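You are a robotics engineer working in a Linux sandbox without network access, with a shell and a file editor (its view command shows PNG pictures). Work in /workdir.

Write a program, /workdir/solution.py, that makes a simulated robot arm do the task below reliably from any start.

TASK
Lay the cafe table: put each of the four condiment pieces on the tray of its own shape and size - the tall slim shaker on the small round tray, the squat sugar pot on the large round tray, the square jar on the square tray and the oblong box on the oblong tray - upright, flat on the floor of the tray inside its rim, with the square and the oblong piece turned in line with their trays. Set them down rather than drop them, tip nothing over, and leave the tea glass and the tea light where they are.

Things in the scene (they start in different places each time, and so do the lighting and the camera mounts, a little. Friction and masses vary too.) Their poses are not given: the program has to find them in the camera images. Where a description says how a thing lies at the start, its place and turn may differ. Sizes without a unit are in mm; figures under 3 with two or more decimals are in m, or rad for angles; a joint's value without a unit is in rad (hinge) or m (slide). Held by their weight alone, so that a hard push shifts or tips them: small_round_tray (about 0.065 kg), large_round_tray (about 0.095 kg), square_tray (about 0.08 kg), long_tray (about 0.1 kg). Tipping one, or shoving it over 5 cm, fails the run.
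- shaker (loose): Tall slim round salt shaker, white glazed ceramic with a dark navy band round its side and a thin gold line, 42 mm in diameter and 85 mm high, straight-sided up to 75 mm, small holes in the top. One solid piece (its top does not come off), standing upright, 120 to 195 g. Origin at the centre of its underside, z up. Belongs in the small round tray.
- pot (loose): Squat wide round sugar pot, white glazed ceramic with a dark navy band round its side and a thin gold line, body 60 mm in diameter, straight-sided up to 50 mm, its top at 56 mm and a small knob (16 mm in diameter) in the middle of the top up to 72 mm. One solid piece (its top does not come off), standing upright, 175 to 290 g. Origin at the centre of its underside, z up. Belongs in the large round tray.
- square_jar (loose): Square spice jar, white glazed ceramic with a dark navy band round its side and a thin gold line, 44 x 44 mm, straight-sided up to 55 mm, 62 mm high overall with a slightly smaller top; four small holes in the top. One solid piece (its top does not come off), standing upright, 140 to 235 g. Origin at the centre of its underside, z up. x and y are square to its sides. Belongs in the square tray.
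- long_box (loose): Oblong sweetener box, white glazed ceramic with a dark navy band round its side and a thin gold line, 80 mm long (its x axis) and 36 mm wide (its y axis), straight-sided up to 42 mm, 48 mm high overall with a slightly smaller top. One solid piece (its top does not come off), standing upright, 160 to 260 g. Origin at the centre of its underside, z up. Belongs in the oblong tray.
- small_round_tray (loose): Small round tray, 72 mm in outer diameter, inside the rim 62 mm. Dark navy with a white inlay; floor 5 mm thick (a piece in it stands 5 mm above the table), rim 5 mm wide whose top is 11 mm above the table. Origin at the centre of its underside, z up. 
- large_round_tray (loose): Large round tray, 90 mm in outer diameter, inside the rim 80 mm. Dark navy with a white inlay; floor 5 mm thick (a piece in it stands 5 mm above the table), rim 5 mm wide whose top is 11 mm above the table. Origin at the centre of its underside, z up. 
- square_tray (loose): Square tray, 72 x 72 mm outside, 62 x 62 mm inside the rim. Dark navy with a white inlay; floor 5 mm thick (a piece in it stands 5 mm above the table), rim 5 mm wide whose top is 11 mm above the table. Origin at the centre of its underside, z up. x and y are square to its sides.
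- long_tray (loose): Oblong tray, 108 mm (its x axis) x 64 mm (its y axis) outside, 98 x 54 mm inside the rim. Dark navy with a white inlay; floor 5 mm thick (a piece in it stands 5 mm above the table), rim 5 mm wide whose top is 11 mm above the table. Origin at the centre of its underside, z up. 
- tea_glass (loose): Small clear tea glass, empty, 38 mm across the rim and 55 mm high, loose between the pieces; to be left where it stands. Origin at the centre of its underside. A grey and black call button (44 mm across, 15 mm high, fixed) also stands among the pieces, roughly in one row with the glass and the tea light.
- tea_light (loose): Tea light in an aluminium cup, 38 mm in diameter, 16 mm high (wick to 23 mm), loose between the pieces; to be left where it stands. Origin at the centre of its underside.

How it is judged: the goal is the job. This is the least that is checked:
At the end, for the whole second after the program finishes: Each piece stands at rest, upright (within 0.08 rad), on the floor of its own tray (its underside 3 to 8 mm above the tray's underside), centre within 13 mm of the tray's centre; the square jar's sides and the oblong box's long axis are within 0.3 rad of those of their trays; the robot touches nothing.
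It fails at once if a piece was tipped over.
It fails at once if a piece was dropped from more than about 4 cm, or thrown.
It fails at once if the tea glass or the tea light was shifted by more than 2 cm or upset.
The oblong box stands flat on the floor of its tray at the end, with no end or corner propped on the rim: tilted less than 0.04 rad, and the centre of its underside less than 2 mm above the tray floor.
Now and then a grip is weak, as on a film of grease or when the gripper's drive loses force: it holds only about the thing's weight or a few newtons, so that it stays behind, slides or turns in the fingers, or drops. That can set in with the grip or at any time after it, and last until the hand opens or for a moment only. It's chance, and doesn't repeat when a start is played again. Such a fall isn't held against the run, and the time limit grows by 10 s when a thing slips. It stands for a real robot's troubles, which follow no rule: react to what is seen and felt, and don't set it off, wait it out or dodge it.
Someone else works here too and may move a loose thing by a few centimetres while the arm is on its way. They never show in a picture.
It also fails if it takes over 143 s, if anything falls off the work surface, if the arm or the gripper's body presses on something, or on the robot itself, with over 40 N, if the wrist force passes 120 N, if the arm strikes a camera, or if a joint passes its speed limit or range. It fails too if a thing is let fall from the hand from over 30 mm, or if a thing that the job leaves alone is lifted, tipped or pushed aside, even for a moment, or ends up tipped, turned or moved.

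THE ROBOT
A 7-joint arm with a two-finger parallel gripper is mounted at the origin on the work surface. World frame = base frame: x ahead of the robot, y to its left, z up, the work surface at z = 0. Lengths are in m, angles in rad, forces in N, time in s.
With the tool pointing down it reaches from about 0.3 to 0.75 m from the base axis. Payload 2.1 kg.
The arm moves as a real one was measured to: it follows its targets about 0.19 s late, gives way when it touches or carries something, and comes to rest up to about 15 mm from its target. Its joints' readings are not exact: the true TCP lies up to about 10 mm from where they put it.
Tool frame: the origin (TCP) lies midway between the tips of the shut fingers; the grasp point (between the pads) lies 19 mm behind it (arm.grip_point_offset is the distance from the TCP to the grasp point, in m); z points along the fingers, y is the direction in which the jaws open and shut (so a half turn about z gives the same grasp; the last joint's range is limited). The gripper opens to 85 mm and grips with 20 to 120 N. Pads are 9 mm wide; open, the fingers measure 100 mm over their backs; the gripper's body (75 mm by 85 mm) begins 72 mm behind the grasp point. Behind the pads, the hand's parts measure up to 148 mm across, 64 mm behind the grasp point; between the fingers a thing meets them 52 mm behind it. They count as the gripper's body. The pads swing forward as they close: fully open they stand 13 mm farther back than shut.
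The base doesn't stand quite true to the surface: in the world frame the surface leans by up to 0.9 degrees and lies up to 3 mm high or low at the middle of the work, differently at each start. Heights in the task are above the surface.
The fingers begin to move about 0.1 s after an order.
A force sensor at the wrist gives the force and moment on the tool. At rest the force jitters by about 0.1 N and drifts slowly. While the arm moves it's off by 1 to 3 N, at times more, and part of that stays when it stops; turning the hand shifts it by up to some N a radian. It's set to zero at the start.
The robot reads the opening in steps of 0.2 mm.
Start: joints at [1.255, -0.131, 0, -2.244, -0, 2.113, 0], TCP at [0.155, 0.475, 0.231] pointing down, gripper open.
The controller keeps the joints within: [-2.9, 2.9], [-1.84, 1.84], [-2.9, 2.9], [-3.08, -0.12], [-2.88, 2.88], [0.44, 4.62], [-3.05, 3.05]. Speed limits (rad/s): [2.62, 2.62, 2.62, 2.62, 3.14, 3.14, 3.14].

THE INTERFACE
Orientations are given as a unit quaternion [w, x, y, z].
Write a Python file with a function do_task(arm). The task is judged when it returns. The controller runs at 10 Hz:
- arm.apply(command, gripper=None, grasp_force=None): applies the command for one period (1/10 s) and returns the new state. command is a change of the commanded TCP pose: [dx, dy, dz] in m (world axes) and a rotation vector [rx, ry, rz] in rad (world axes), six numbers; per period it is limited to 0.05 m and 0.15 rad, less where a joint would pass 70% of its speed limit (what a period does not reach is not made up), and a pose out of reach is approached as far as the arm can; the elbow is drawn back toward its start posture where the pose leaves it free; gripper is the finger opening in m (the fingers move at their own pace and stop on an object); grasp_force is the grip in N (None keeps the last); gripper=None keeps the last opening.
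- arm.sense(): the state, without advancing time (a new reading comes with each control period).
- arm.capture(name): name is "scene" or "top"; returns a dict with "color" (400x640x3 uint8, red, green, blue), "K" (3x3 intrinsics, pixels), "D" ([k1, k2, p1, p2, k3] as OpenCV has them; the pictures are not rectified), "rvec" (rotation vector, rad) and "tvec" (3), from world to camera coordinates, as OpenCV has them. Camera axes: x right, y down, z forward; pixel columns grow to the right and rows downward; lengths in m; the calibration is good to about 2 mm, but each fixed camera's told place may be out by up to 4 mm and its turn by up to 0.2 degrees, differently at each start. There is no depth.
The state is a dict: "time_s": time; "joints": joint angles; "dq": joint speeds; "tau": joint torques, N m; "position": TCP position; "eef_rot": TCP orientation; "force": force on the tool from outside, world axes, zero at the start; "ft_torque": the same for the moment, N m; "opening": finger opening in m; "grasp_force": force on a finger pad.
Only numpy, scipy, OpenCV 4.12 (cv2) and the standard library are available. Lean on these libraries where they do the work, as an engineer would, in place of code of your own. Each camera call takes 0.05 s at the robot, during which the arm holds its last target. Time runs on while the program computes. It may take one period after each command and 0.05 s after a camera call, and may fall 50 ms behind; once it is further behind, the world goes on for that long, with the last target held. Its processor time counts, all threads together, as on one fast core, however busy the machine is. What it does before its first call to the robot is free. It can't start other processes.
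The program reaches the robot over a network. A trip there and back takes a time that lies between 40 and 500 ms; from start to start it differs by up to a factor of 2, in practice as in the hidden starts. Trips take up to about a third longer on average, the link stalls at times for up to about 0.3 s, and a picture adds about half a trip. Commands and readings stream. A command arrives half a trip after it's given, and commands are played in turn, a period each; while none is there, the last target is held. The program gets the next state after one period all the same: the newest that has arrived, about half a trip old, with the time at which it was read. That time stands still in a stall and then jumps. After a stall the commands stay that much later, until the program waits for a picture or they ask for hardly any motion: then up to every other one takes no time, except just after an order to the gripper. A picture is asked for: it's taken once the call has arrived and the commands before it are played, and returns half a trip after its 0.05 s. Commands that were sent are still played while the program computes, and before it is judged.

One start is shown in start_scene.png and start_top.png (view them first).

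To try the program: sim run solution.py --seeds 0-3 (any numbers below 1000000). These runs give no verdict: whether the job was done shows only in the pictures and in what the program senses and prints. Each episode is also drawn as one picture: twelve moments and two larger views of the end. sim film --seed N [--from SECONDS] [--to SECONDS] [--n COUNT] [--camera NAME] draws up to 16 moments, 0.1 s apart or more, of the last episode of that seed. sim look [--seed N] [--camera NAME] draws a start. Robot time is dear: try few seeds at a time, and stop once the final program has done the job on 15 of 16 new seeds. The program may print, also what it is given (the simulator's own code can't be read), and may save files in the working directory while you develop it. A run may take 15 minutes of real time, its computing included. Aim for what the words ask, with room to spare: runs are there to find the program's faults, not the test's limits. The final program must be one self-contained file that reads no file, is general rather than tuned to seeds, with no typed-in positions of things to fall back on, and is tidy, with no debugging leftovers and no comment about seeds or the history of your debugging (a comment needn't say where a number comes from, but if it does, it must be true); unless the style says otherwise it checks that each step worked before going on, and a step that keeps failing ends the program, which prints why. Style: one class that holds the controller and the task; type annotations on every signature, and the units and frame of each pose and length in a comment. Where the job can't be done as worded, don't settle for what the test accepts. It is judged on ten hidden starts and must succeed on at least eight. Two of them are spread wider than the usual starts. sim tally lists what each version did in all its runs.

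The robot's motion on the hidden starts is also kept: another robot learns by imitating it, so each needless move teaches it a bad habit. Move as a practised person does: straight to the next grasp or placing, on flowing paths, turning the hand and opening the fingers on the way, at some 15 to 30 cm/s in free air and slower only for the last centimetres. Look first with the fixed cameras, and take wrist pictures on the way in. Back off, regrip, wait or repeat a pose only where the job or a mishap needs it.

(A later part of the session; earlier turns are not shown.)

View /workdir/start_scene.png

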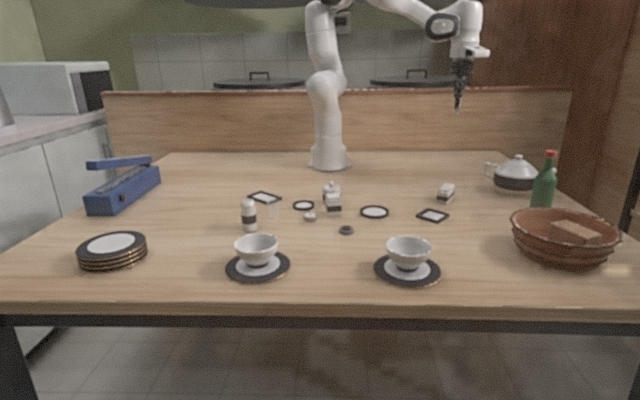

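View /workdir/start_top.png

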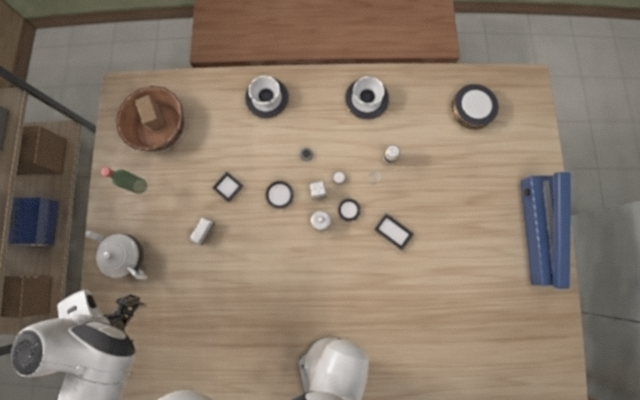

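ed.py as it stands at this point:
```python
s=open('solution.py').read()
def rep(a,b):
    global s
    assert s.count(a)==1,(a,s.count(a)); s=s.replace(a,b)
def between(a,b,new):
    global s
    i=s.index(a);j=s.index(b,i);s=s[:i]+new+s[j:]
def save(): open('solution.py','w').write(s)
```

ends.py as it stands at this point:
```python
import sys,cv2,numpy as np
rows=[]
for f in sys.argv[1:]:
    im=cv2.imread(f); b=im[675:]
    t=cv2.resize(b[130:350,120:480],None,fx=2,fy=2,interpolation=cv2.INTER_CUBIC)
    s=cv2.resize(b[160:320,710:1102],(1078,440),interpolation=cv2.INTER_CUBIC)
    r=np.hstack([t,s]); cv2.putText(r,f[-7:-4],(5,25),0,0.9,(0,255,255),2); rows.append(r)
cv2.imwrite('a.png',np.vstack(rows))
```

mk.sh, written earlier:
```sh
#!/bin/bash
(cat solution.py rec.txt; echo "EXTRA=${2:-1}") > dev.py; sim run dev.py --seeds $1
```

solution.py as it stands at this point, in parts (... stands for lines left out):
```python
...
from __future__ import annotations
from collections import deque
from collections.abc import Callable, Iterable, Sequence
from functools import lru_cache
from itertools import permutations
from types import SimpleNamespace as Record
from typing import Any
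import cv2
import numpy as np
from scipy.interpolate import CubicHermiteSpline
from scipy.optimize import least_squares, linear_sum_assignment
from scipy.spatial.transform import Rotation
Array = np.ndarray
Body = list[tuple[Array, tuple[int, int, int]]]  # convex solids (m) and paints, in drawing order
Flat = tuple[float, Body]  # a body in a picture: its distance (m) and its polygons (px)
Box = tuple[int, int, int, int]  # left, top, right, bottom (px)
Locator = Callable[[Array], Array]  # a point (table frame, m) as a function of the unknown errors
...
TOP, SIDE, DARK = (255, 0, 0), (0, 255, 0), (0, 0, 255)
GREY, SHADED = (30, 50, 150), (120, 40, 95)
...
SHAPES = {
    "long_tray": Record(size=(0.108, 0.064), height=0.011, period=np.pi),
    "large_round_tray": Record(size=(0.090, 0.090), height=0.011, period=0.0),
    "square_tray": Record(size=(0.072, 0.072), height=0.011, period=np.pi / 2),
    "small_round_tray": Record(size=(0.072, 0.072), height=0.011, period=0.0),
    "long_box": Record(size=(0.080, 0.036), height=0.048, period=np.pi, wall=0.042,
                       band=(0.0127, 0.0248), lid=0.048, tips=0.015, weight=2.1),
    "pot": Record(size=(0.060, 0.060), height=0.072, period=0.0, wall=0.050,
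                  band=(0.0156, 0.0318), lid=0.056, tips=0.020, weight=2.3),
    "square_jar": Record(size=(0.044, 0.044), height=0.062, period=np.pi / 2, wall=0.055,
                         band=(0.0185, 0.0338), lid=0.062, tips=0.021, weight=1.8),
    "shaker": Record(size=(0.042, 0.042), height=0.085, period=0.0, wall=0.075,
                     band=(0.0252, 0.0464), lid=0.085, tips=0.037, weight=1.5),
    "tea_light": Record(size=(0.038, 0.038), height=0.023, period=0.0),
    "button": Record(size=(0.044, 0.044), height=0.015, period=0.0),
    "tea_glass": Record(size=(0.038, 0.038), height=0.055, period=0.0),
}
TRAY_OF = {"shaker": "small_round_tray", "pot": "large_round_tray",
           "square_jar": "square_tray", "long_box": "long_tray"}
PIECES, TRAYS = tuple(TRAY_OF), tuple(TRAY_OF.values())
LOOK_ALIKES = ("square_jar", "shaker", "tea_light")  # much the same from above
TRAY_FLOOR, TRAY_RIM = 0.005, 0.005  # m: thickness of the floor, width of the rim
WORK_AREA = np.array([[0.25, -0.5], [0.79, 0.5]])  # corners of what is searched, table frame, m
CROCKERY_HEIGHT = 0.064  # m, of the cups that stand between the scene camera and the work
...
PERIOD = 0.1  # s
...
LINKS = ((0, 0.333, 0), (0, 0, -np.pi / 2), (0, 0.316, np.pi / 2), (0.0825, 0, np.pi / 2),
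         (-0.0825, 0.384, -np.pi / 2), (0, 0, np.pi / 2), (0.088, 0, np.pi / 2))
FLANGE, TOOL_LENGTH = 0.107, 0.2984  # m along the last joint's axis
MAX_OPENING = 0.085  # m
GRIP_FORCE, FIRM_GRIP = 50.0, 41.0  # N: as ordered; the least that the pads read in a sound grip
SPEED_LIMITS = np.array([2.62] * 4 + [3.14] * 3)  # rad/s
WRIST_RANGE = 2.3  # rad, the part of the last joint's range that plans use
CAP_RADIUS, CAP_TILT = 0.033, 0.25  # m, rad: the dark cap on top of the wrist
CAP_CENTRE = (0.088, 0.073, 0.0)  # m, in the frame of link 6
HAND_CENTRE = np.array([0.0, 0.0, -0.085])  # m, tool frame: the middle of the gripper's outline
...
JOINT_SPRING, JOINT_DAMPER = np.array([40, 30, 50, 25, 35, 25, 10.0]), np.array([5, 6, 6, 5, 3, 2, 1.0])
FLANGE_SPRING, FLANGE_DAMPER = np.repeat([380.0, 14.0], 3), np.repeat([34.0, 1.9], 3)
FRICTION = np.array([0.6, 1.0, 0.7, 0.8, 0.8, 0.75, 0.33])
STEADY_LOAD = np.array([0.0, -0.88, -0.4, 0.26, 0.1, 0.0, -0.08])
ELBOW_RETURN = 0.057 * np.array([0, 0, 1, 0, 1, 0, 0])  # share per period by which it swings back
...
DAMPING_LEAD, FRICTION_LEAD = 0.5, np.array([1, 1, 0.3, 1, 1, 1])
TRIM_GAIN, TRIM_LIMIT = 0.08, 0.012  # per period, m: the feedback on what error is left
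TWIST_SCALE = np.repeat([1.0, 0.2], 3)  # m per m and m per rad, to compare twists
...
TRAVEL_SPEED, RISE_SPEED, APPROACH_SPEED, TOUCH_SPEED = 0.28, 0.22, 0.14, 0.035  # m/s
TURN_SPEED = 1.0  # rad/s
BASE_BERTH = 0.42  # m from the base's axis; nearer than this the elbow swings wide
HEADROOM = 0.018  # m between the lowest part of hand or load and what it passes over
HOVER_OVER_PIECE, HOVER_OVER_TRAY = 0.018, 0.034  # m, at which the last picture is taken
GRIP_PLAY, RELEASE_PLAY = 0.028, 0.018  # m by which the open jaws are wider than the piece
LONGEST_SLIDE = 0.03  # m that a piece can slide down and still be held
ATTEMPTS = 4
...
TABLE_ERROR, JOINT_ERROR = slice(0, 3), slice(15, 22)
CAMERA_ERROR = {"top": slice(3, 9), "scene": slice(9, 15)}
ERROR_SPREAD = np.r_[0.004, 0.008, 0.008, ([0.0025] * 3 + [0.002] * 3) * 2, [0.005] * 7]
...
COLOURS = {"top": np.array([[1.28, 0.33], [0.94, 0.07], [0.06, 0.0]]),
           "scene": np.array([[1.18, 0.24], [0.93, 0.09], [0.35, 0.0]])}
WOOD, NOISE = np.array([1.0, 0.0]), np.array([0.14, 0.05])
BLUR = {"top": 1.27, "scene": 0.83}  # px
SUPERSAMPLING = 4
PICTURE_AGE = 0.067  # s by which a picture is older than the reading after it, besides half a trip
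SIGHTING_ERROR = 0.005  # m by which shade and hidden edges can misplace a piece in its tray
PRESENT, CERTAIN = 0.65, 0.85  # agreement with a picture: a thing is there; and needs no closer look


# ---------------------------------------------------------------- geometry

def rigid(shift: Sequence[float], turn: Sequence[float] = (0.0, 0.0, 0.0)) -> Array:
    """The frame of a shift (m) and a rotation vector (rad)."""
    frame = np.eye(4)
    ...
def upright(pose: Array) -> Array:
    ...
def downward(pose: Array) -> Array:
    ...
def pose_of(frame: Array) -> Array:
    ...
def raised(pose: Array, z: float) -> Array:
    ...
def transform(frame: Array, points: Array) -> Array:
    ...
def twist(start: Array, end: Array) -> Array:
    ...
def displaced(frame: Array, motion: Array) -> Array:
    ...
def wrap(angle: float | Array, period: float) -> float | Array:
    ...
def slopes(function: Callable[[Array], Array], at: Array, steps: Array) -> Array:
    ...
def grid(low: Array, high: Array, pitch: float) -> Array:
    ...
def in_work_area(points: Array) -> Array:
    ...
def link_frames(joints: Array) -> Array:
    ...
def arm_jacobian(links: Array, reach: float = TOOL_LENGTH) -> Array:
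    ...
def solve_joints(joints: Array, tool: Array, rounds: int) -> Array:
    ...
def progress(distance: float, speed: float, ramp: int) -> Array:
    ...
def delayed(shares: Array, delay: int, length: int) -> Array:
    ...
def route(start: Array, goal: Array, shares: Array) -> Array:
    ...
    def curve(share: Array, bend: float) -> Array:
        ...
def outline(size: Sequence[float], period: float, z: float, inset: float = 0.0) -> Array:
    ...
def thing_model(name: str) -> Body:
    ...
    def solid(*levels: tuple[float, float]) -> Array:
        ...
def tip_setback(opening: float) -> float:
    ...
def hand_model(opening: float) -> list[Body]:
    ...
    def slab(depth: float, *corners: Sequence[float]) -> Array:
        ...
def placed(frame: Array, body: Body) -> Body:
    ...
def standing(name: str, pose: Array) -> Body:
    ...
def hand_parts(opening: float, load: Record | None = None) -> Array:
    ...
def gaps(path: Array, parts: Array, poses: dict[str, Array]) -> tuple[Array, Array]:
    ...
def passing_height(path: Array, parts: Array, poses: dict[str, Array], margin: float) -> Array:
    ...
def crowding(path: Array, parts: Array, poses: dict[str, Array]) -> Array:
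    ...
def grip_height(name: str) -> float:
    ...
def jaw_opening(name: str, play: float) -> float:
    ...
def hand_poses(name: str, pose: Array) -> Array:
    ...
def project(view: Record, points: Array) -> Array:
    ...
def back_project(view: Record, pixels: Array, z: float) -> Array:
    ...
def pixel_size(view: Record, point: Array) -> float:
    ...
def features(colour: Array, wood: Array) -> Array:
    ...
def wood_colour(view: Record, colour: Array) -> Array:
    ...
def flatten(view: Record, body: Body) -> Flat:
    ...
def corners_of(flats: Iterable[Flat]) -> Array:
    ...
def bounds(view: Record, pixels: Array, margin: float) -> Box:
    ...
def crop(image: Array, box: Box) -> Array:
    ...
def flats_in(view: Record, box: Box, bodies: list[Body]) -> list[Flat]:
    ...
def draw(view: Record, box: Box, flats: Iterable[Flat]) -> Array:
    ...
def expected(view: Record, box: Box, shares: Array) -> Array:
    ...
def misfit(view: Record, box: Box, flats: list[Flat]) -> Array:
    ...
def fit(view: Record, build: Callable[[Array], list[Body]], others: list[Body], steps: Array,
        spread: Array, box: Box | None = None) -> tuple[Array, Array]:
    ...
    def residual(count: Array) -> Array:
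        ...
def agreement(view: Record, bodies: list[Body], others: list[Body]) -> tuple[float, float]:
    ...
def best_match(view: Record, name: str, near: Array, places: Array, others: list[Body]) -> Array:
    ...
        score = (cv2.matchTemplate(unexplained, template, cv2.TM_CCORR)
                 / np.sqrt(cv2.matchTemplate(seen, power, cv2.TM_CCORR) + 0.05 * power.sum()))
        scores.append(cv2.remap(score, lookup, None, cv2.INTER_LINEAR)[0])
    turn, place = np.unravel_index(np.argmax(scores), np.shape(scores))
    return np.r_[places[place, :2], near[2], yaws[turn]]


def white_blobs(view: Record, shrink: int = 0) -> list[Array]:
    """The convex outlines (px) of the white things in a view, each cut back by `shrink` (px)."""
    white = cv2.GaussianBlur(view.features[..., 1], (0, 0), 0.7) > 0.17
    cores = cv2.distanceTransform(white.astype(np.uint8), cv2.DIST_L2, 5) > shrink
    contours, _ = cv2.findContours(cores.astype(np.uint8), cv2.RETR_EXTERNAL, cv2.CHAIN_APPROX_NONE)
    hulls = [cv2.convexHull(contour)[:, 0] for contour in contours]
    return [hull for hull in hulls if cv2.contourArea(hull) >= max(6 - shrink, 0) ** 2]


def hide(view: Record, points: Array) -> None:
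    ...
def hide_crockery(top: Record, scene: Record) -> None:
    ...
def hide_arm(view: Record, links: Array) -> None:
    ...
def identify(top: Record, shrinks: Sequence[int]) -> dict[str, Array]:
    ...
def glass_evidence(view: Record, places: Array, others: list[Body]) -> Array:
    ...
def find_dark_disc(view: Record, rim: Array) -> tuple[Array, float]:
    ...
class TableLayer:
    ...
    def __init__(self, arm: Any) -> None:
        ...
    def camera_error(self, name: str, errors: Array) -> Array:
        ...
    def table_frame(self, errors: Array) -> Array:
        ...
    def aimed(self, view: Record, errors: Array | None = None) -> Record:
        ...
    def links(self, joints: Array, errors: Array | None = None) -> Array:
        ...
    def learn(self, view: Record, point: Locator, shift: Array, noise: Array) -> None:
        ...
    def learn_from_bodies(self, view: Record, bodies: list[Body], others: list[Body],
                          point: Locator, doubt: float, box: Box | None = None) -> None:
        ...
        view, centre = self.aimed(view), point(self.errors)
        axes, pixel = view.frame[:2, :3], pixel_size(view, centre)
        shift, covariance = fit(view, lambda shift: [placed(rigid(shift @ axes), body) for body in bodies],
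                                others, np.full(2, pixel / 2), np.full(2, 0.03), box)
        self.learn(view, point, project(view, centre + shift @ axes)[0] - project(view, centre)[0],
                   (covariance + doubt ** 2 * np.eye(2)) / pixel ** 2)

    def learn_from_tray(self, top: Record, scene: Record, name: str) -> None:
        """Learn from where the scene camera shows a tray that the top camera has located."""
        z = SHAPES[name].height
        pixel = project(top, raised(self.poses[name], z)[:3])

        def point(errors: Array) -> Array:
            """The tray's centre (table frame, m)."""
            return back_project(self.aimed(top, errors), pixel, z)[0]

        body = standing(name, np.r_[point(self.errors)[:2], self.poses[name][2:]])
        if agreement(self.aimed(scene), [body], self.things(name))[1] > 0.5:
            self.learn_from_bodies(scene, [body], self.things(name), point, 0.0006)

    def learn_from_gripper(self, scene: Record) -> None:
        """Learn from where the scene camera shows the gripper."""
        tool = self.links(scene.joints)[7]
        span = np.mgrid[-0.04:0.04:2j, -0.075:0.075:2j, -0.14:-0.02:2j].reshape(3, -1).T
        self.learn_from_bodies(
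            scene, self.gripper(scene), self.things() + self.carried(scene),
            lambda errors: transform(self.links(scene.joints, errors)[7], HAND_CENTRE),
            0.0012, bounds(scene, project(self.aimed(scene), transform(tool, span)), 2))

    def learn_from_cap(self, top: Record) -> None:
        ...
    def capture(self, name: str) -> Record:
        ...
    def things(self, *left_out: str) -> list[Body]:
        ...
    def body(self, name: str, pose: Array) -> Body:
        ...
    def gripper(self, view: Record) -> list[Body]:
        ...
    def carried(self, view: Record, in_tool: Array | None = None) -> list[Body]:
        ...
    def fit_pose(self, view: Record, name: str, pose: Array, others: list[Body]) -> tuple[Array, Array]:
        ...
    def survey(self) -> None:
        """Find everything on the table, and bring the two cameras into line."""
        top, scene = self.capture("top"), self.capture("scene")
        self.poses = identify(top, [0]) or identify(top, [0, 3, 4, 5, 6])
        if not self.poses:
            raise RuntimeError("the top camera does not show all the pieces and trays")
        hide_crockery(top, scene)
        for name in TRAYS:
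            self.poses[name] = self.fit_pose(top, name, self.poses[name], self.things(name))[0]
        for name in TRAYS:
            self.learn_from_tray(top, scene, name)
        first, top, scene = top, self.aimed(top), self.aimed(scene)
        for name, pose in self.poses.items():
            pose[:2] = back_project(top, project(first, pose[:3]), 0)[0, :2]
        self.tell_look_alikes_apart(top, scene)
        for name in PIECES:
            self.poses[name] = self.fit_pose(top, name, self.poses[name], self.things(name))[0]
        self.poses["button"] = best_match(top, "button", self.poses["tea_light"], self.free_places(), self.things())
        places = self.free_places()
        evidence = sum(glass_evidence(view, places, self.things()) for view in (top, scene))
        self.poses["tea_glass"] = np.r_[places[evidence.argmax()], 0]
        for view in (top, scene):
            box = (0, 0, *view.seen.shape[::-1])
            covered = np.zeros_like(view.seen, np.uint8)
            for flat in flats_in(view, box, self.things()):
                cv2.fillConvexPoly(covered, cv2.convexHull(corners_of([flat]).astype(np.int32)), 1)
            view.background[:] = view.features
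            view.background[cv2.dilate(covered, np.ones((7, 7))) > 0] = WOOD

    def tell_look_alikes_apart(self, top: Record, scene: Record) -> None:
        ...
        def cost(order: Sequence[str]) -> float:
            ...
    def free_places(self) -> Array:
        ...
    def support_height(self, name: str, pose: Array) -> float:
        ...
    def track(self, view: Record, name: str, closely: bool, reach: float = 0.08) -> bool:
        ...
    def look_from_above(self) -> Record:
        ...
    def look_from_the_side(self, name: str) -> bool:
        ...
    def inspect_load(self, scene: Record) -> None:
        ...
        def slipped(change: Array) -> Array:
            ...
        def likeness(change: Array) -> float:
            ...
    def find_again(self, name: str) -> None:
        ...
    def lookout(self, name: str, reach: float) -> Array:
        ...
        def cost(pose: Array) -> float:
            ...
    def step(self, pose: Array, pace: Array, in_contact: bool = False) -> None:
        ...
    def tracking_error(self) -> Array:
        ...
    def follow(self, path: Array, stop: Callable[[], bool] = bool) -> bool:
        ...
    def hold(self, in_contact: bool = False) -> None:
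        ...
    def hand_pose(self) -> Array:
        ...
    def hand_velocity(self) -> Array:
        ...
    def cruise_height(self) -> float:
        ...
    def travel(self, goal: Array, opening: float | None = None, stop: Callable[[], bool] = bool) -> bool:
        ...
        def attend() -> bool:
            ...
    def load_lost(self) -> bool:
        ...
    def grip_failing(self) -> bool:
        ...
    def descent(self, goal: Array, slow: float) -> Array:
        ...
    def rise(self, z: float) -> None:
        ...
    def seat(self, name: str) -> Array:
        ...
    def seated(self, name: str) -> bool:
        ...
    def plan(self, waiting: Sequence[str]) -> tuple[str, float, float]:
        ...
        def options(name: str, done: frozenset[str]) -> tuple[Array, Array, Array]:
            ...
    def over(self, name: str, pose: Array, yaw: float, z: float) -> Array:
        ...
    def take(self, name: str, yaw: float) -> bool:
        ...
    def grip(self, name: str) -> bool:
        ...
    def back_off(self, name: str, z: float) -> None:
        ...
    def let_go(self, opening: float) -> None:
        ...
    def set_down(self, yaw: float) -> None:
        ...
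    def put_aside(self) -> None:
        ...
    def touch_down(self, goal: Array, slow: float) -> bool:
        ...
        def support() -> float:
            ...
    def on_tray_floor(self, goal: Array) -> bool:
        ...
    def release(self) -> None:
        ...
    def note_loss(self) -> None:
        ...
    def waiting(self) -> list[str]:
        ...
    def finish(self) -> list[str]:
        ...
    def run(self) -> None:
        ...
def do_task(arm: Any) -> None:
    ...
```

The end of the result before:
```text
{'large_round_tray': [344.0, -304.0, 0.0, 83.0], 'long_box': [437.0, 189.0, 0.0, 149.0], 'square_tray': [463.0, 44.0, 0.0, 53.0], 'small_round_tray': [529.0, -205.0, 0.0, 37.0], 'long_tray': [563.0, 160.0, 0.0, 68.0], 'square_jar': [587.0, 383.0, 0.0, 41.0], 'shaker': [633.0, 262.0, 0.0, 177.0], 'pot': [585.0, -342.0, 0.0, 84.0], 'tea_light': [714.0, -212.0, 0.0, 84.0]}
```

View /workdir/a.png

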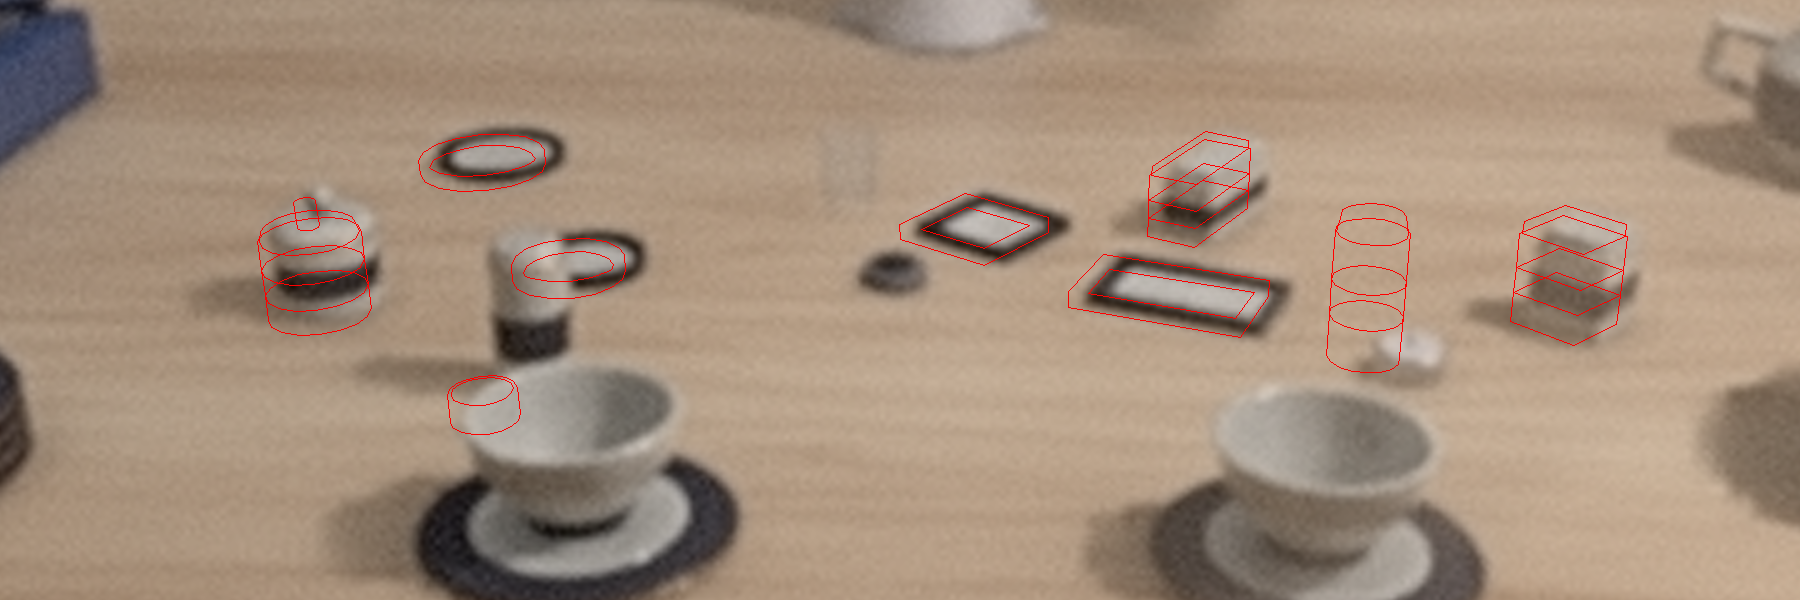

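```bash
cd /workdir && cp solution.py v_before109.py && cat > e_v.py <<'EOF'
from ed import *
rep('''def white_blobs(''','''def common_shift(view: Record, bodies: list[Body], reach: int = 10) -> Array:
    """The shift (px), up to `reach` (px), that best lays some bodies (table frame, m) on a view."""
    flats = [flatten(view, body) for body in bodies]
    box = bounds(view, corners_of(flats), reach + 2)
    stencil = tuple(np.array(box) + (reach, reach, -reach, -reach))
    template = draw(view, stencil, flats) @ (COLOURS[view.name] - WOOD) / NOISE
    picture = crop(view.seen, box)[..., None] * (crop(view.features, box) - WOOD) / NOISE
    score = cv2.matchTemplate(picture.astype(np.float32), template.astype(np.float32), cv2.TM_CCORR)
    return np.array(cv2.minMaxLoc(score)[3]) - reach


def white_blobs(''')
between('''    def learn_from_tray(''','''    def learn_from_gripper''','''    def sighted(self, top: Record, point: Array) -> Locator:
        """A point (table frame, m) that the top camera has located, as the errors would place it."""
        pixel = project(top, point)
        return lambda errors: back_project(self.aimed(top, errors), pixel, point[2])[0]

    def align_roughly(self, top: Record, scene: Record) -> None:
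        """Learn from where the scene camera shows the trays as a group, to within a pixel or two."""
        middle = np.mean([self.poses[name][:3] for name in TRAYS], axis=0)
        shift = common_shift(scene, [standing(name, self.poses[name]) for name in TRAYS])
        self.learn(scene, self.sighted(top, middle), shift, 0.8 ** 2 * np.eye(2))

    def align(self, top: Record, scene: Record) -> None:
        """Learn from where the scene camera shows each tray, beginning with the clearest."""
        points = {name: self.sighted(top, raised(self.poses[name], SHAPES[name].height)[:3]) for name in TRAYS}

        def bodies(name: str) -> list[Body]:
            """A tray as the errors learnt so far place it (table frame, m)."""
            return [standing(name, np.r_[points[name](self.errors)[:2], self.poses[name][2:]])]

        def clarity(name: str) -> tuple[float, float]:
            """How well the scene picture agrees with a tray, and the share of it in sight."""
            return agreement(self.aimed(scene), bodies(name), self.things(name))

        for name in sorted(TRAYS, key=lambda name: -np.prod(clarity(name))):
            if clarity(name)[1] > 0.5:
                self.learn_from_bodies(scene, bodies(name), self.things(name), points[name], 0.0006)
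        if sum(clarity(name)[0] > PRESENT for name in TRAYS) < 2:
            raise RuntimeError("the two cameras do not agree on where the trays are")

''')
rep('''        for name in TRAYS:
            self.learn_from_tray(top, scene, name)
''','''        self.align_roughly(top, scene)
        self.tell_look_alikes_apart(top, self.aimed(scene))
        self.align(top, scene)
''')
rep('''        self.tell_look_alikes_apart(top, scene)
        for name in PIECES:''','''        for name in PIECES:''')
save()
EOF
python e_v.py; cat batch.py; sed -n 1,200p syn.py; ls data | head -50
```

```text
from rp import *
from scipy.optimize import least_squares
from multiprocessing import Pool
def meas(f):
    M=[];ol=S.TableLayer.learn
    def learn(self,view,pt,shift,noise):
        M.append(dict(name=view.name,z=S.project(self.aimed(view),pt(self.errors))[0]+shift,sd=np.sqrt(np.diag(noise)),p=pt(self.errors),top=S.project(self.aimed(self.cameras['top']),pt(self.errors)),v=view));ol(self,view,pt,shift,noise)
    S.TableLayer.learn=learn
    T,V=load(f);nt=len(M);fin=V[-1].err
    for v in V[:-1]:
        w=at(T,v,fin);(T.learn_from_cap if v.name=='top' else T.learn_from_gripper)(w)
    S.TableLayer.learn=ol
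    out=[]
    for i,m in enumerate(M):
        v=m.pop('v');m['tray']=i<nt
        if i>=nt: m.update(b=v.b,a=v.a,h=v.h,load=bool(v.load))
    T.arm=None
    for c in T.cameras.values(): c.wood=c.background=c.seen=None
    return T,M
def res(T,M,e,g):
    R=[];cams={n:T.aimed(c,e) for n,c in T.cameras.items()}
    for m in M:
        if m['tray']: p=S.back_project(cams['top'],m['top'],.011)[0]
        else:
            sp=max(m['a']['time_s']-m['b']['time_s'],.06);q=CubicHermiteSpline([-sp,0],[m['b']['joints'],m['a']['joints']],[m['b']['dq'],m['a']['dq']])(-m['h']-S.PICTURE_AGE-g[4]*.01)
            L=T.links(q,e);p=S.transform(L[5],np.array(S.CAP_CENTRE)+g[:3]*1e-3) if m['name']=='top' else S.transform(L[7],S.HAND_CENTRE+(g[5]*1e-3,g[6]*1e-3,g[3]*1e-3))
        R.append((m['z']-S.project(cams[m['name']],p)[0]))
    return np.array(R)
if __name__=='__main__':
    D=Pool(4).map(meas,sorted(glob.glob('data/run_*.pkl')));G=7;g=np.zeros(G);E=[np.zeros(22) for _ in D];n=len(D)
    for it in range(2):
        A=[];b=[]
        for k,(T,M) in enumerate(D):
            w=1/np.array([m['sd'] for m in M]).ravel();f=lambda x:res(T,M,x[:22],x[22:]).ravel()*w;x=np.r_[E[k],g]
            J=S.slopes(f,x,np.r_[S.ERROR_SPREAD*.1,np.full(G,.1)]);r=f(x);rw=1/np.sqrt(1+(r/3)**2*(it>0));J*=rw[:,None];r*=rw;a=np.zeros((len(r)+22,22*n+G));a[:len(r),22*k:22*k+22]=J[:,:22];a[:len(r),-G:]=J[:,22:];a[len(r):,22*k:22*k+22]=np.diag(1/S.ERROR_SPREAD);A.append(a);b.append(np.r_[r,E[k]/S.ERROR_SPREAD])
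        A=np.vstack(A);d=np.linalg.lstsq(A,-np.concatenate(b),rcond=None)[0];g+=d[-G:];E=[E[k]+d[22*k:22*k+22] for k in range(n)]
    print('cap xyz, hand z, age(10ms), hand x y',g,np.sqrt(np.diag(np.linalg.inv(A.T@A))[-G:]))
    print('rms/prior',np.sqrt(np.mean(np.square(E),0))/S.ERROR_SPREAD);print('mean/prior',np.mean(E,0)/S.ERROR_SPREAD)
    RR=[(m,r) for (T,M),e in zip(D,E) for m,r in zip(M,res(T,M,e,g))]
    for nm,sel in (('tray',lambda m:m['tray']),('cap',lambda m:m['name']=='top'),('hand',lambda m:m['name']=='scene' and not m['tray'] and not m['load']),('hand+load',lambda m:m['name']=='scene' and not m['tray'] and m['load'])):
        r=np.array([r for m,r in RR if sel(m)]);print(nm,len(r),r.mean(0),r.std(0),np.abs(r).max(0))
from rp import *
from multiprocessing import Pool
from scipy.spatial.distance import cdist
import time
FS=sorted(glob.glob('*/run_*.pkl'))
def real(f):
    d=pickle.load(open(f,'rb'));A=type('A',(),dict(sense=lambda s:d['s'],capture=lambda s,n:d[n+'0']))();T=S.TableLayer(A);t=time.process_time();T.survey();t=time.process_time()-t
    top=T.aimed(T.cameras['top']);top.features=S.features(d['top0']['color'].astype(np.float32),top.wood);top.background=top.background*0+S.WOOD
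    return f,round(t,2),np.array([S.agreement(top,[S.standing(n,T.poses[n])],[])[0] for n in S.TRAYS+S.PIECES+('tea_light',)]),T.poses
def one(k):
    rs=np.random.RandomState(k);log=pickle.load(open(FS[k%len(FS)],'rb'));a=Fake(log);T=S.TableLayer(a);T.survey();P={};O=[]
    cx=rs.choice([-1,1])
    for n,sh in S.SHAPES.items():
        while True:
            p=np.r_[rs.uniform(.33,.73),cx*rs.uniform(0,.45),0,rs.uniform(-3,3)];o=S.transform(S.upright(p),S.outline(sh.size,sh.period,0))[:,:2]
            if np.hypot(*p[:2])<.77 and all(cdist(o,q).min()>.028 and cdist(p[None,:2],q).min()>.04 for q in O): break
        P[n]=p;O.append(o)
    pics={}
    for n,c in T.cameras.items():
        v=T.aimed(c);box=(0,0,640,400);F=S.expected(v,box,S.draw(v,box,[S.flatten(v,S.standing(m,p)) for m,p in P.items() if m!='tea_glass']))
        F[...,1]*=rs.uniform(.9,1.3);col=np.dstack([F[...,0]-F[...,1]/2,F[...,0],F[...,0]+F[...,1]/2])*c.wood+rs.randn(400,640,1)*2
        pics[n]=dict(log[a.caps[n=='scene']][2],color=col.clip(0,255).astype(np.uint8))
    s=log[0][1];A=type('A',(),dict(sense=lambda _:s,capture=lambda _,n:pics[n]))();U=S.TableLayer(A)
    try: U.survey();U.plan(S.PIECES)
    except RuntimeError as e: return k,str(e)
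    bad=[(n,((U.poses[n]-P[n])[:2]*1e3).round()) for n in S.TRAYS+S.PIECES if np.linalg.norm((U.poses[n]-P[n])[:2])>.004 or abs(S.wrap(U.poses[n][3]-P[n][3],S.SHAPES[n].period))>.15]
    return (k,bad) if bad else None
if __name__=='__main__':
    PS=pickle.load(open('data/P.pkl','rb'))
    for r,P in zip(Pool(4).map(real,[f'data/start{i}.pkl' for i in range(12)]),PS): print(*r[:3],max(np.linalg.norm((r[3][n]-P[n])[:2]) for n in P).round(4),r[3]['tea_glass'][:2])
    print(*[r for r in Pool(4).map(one,range(200)) if r],sep='\n')
P.pkl
exp0.pkl
exp1.pkl
run_21547_2867.pkl
run_21555_2664.pkl
run_21558_2545.pkl
run_21570_2747.pkl
run_21610_2732.pkl
run_21611_2568.pkl
run_21617_2740.pkl
run_21619_2988.pkl
run_21923_2664.pkl
run_21970_2642.pkl
run_21972_2634.pkl
run_21972_2682.pkl
run_22236_2644.pkl
run_22508_2596.pkl
start0.pkl
start1.pkl
start10.pkl
start11.pkl
start2.pkl
start3.pkl
start4.pkl
start5.pkl
start6.pkl
start7.pkl
start8.pkl
start9.pkl
```

```bash
cd /workdir && cat > al.py <<'EOF'
import sys,importlib,pickle,glob,numpy as np,cv2,time
from multiprocessing import Pool
from scipy.spatial.distance import cdist
S=importlib.import_module(sys.argv[1])
def start(f):
    d=pickle.load(open(f,'rb'))
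    if 'start' in f: return d['s'],{n:d[n+'0'] for n in('top','scene')}
    c=[e for e in d if e[0]=='capture'];return d[0][1],{'top':c[0][2],'scene':c[1][2]}
FS=sorted(glob.glob('*/run_*.pkl')+glob.glob('data/start*.pkl'))
def survey(s,pics):
    T=S.TableLayer(type('A',(),dict(sense=lambda _:s,capture=lambda _,n:pics[n]))());T.survey();return T
def jog(pics,rs,k):
    o={}
    for n,p in pics.items():
        F=S.rigid(rs.uniform(-1,1,3)*.004*k,rs.uniform(-1,1,3)*.0025*k)@S.rigid(p['tvec'],p['rvec']);o[n]=dict(p,tvec=F[:3,3],rvec=cv2.Rodrigues(F[:3,:3])[0].ravel())
    return o
def px(T,c): return np.array([S.project(T.aimed(T.cameras[c]),T.poses[n][:3])[0] for n in S.TRAYS+S.PIECES])
def real(f):
    s,pics=start(f);t=time.process_time();T=survey(s,pics);t=time.process_time()-t;rs=np.random.RandomState(1);out=[]
    sc=T.capture('scene');sc.background=sc.background*0+S.WOOD.astype(np.float32)
    ag=[S.agreement(sc,[S.standing(n,T.poses[n])],T.things(n))[0] for n in S.TRAYS]
    for j in range(4):
        try: U=survey(s,jog(pics,rs,1));out.append(np.abs(px(U,'scene')-px(T,'scene')).max())
        except RuntimeError as e: out.append(99)
    return f,round(t,2),np.round(sorted(ag),2),np.round(out,1)
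def syn(k):
    rs=np.random.RandomState(k);s,pics0=start(FS[k%len(FS)]);T=survey(s,pics0);P={};O=[];cx=rs.choice([-1,1,0])
    for n,sh in S.SHAPES.items():
        while True:
            p=np.r_[rs.uniform(.33,.73),cx*rs.uniform(0,.45) if cx else rs.uniform(-.4,.4),0,rs.uniform(-3,3)];o=S.transform(S.upright(p),S.outline(sh.size,sh.period,0))[:,:2]
            if np.hypot(*p[:2])<.77 and all(cdist(o,q).min()>.028 and cdist(p[None,:2],q).min()>.04 for q in O): break
        P[n]=p;O.append(o)
    pics={}
    for n,c in T.cameras.items():
        v=T.aimed(c);v.background=v.background*0+S.WOOD;box=(0,0,640,400);F=S.expected(v,box,S.draw(v,box,[S.flatten(v,S.standing(m,p)) for m,p in P.items() if m!='tea_glass']))
        F[...,1]*=rs.uniform(.9,1.3);col=np.dstack([F[...,0]-F[...,1]/2,F[...,0],F[...,0]+F[...,1]/2])*c.wood+rs.randn(400,640,1)*2
        pics[n]=dict(pics0[n],color=col.clip(0,255).astype(np.uint8))
    T.poses=P
    try: U=survey(s,jog(pics,rs,.7))
    except RuntimeError as e: return k,99,str(e)
    return k,np.abs(px(U,'scene')-px(T,'scene')).max().round(1)
if __name__=='__main__':
    R=Pool(4).map(real,FS);print(len(R),'time',np.mean([r[1] for r in R]),'agree',np.min([r[2] for r in R],0),'dev',np.percentile([r[3] for r in R],[50,90,99]))
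    for r in R:
        if r[3].max()>1 or r[2][0]<.7: print(*r)
    R=Pool(4).map(syn,range(200));print([r for r in R if r[1]>1.2])
EOF
export OPENBLAS_NUM_THREADS=1; python al.py v_before109; python al.py solution
```

```text
40 time 0.397 agree [0.59 0.65 0.68 0.74] dev [0.1   0.3   0.805]
data/run_22508_2596.pkl 0.43 [0.59 0.65 0.68 0.74] [0.6 1.4 0.3 0.2]
old/run_20776_2670.pkl 0.38 [0.94 0.95 0.95 0.96] [0.2 1.1 0.2 0.3]
[(106, np.float64(5.3))]
40 time 0.4272500000000001 agree [0.78 0.93 0.94 0.94] dev [0.1   0.2   0.382]
[]
```

```bash
cd /workdir && cat > e_w.py <<'EOF'
from ed import *
rep('''clarity(name)[0] > PRESENT for name in TRAYS) < 2''','''clarity(name)[0] > ALIGNED for name in TRAYS) < 2''')
rep('''PRESENT, CERTAIN = 0.65, 0.85  # agreement with a picture: a thing is there; and needs no closer look
''','''# Agreement with a picture at which a thing is there; lies within a pixel or so; needs no closer look.
PRESENT, ALIGNED, CERTAIN = 0.65, 0.78, 0.85
''')
save()
EOF
python e_w.py; awk 'length>120' solution.py; md5sum solution.py; ./mk.sh 109; sim run solution.py --seeds 112-115 | tee o.txt; python ends.py $(grep -o '/workdir/pics/[^ ]*png' o.txt)
```

View /workdir/a.png

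```text
68a093d82f241c28bb8f4649117ccd79  solution.py
seed 109: ran (38.17 s, 1.12 s of it while the program computed)
  peaks (forces smoothed over 0.04 s; joint_speed as a share of its limit): {'wrist_N': 11.1, 'joint_speed': 0.49}
  printed:
    8.8 touch long_box True [0.6 1.9 1.5 0.5] along 1.1 drop 1.8
    16.4 touch square_jar True [-2.8  0.1 -1.4  0.2] along 0.7 drop -2.0
    23.9 touch shaker True [-1.8  1.8 -1.8  4.8] along 0.2 drop -0.8
    31.2 touch pot True [ 0.8  1.6 -2.3  1.4] along -0.8 drop 0.1
    32.7 all four pieces stand on their trays
    final shaker [-3.6  4.3] 0.00; pot [1.9 2.2] -0.00; square_jar [-0.8  5.5] -0.03; long_box [-4.9 -0.3] -0.00;
    data/run_22777_2596.pkl
seed 109 drawn, picture: /workdir/pics/film_56_109.png
1 run
seed 112: ran (37.57 s, 0.99 s of it while the program computed)
  peaks (forces smoothed over 0.04 s; joint_speed as a share of its limit): {'wrist_N': 9.77, 'joint_speed': 0.34}
  printed:
    the shaker has shifted in the fingers
    the grip on the long_box is weak
    the long_box slipped out of the fingers
    all four pieces stand on their trays
seed 113: ran (31.83 s, 1.09 s of it while the program computed)
  peaks (forces smoothed over 0.04 s; joint_speed as a share of its limit): {'wrist_N': 8.81, 'joint_speed': 0.44}
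  printed:
    all four pieces stand on their trays
seed 114: ran (36.89 s, 0.57 s of it while the program computed)
  peaks (forces smoothed over 0.04 s; joint_speed as a share of its limit): {'wrist_N': 9.27, 'joint_speed': 0.39}
  printed:
    the grip on the square_jar is weak
    all four pieces stand on their trays
seed 115: ran (34.17 s, 0.92 s of it while the program computed)
  peaks (forces smoothed over 0.04 s; joint_speed as a share of its limit): {'wrist_N': 11.56, 'joint_speed': 0.38}
  printed:
    all four pieces stand on their trays
seed 112 drawn, picture: /workdir/pics/film_60_112.png
seed 113 drawn, picture: /workdir/pics/film_60_113.png
seed 114 drawn, picture: /workdir/pics/film_60_114.png
seed 115 drawn, picture: /workdir/pics/film_60_115.png
4 run
```

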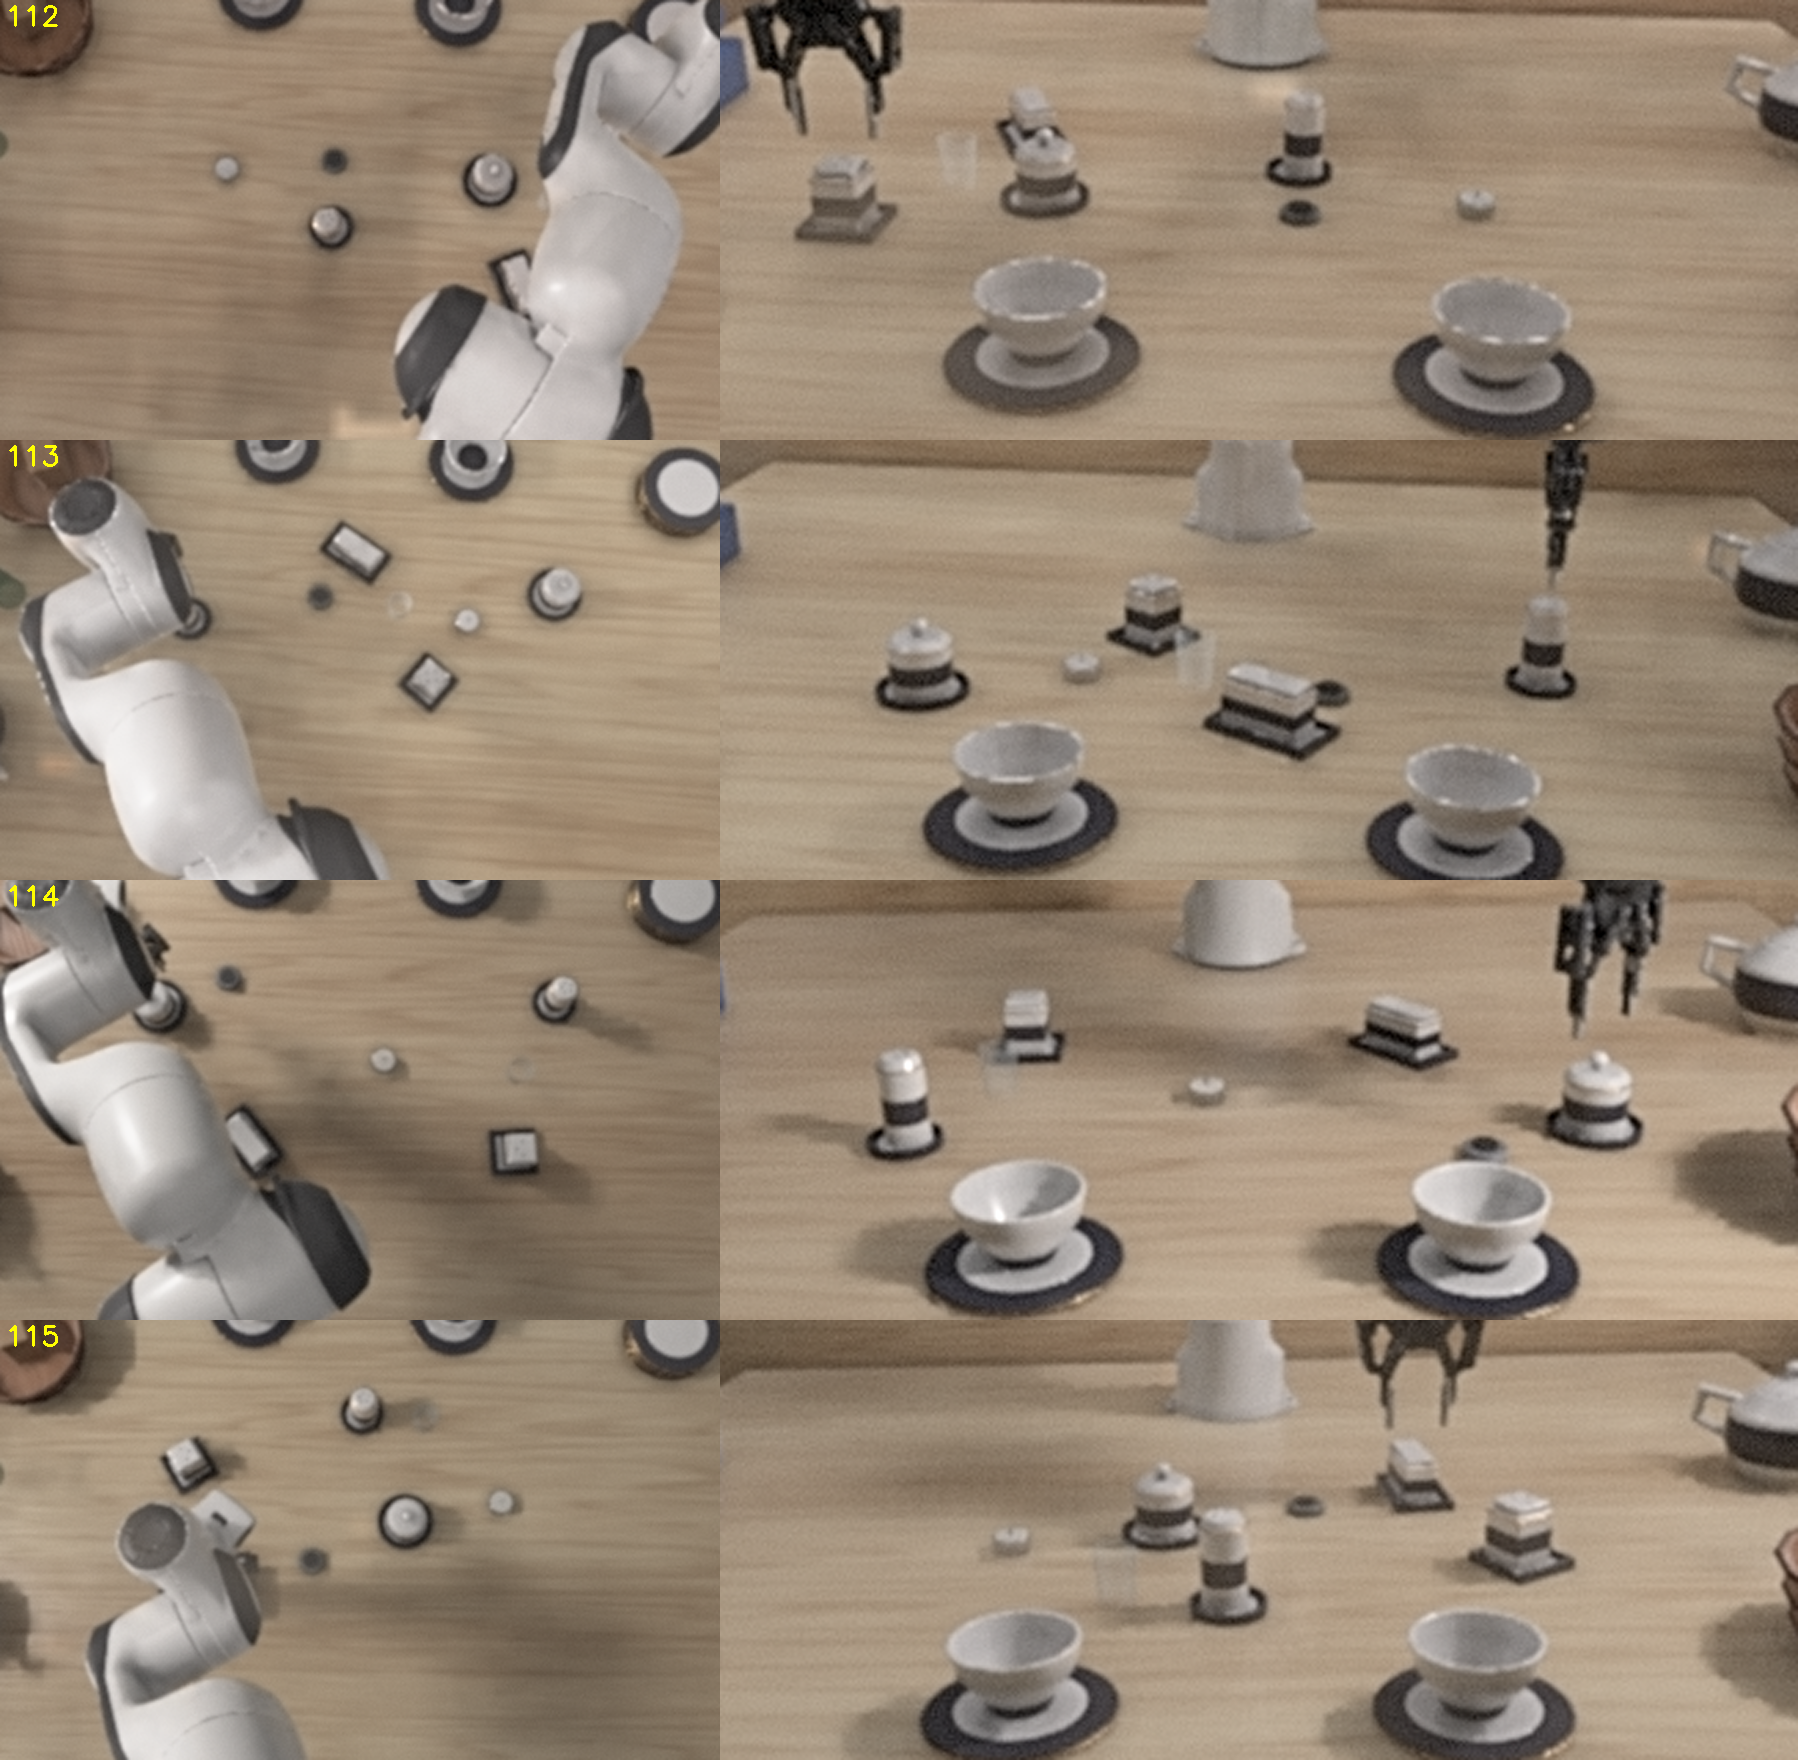

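View /workdir/pics/film_60_112.png

View /workdir/pics/film_60_114.png

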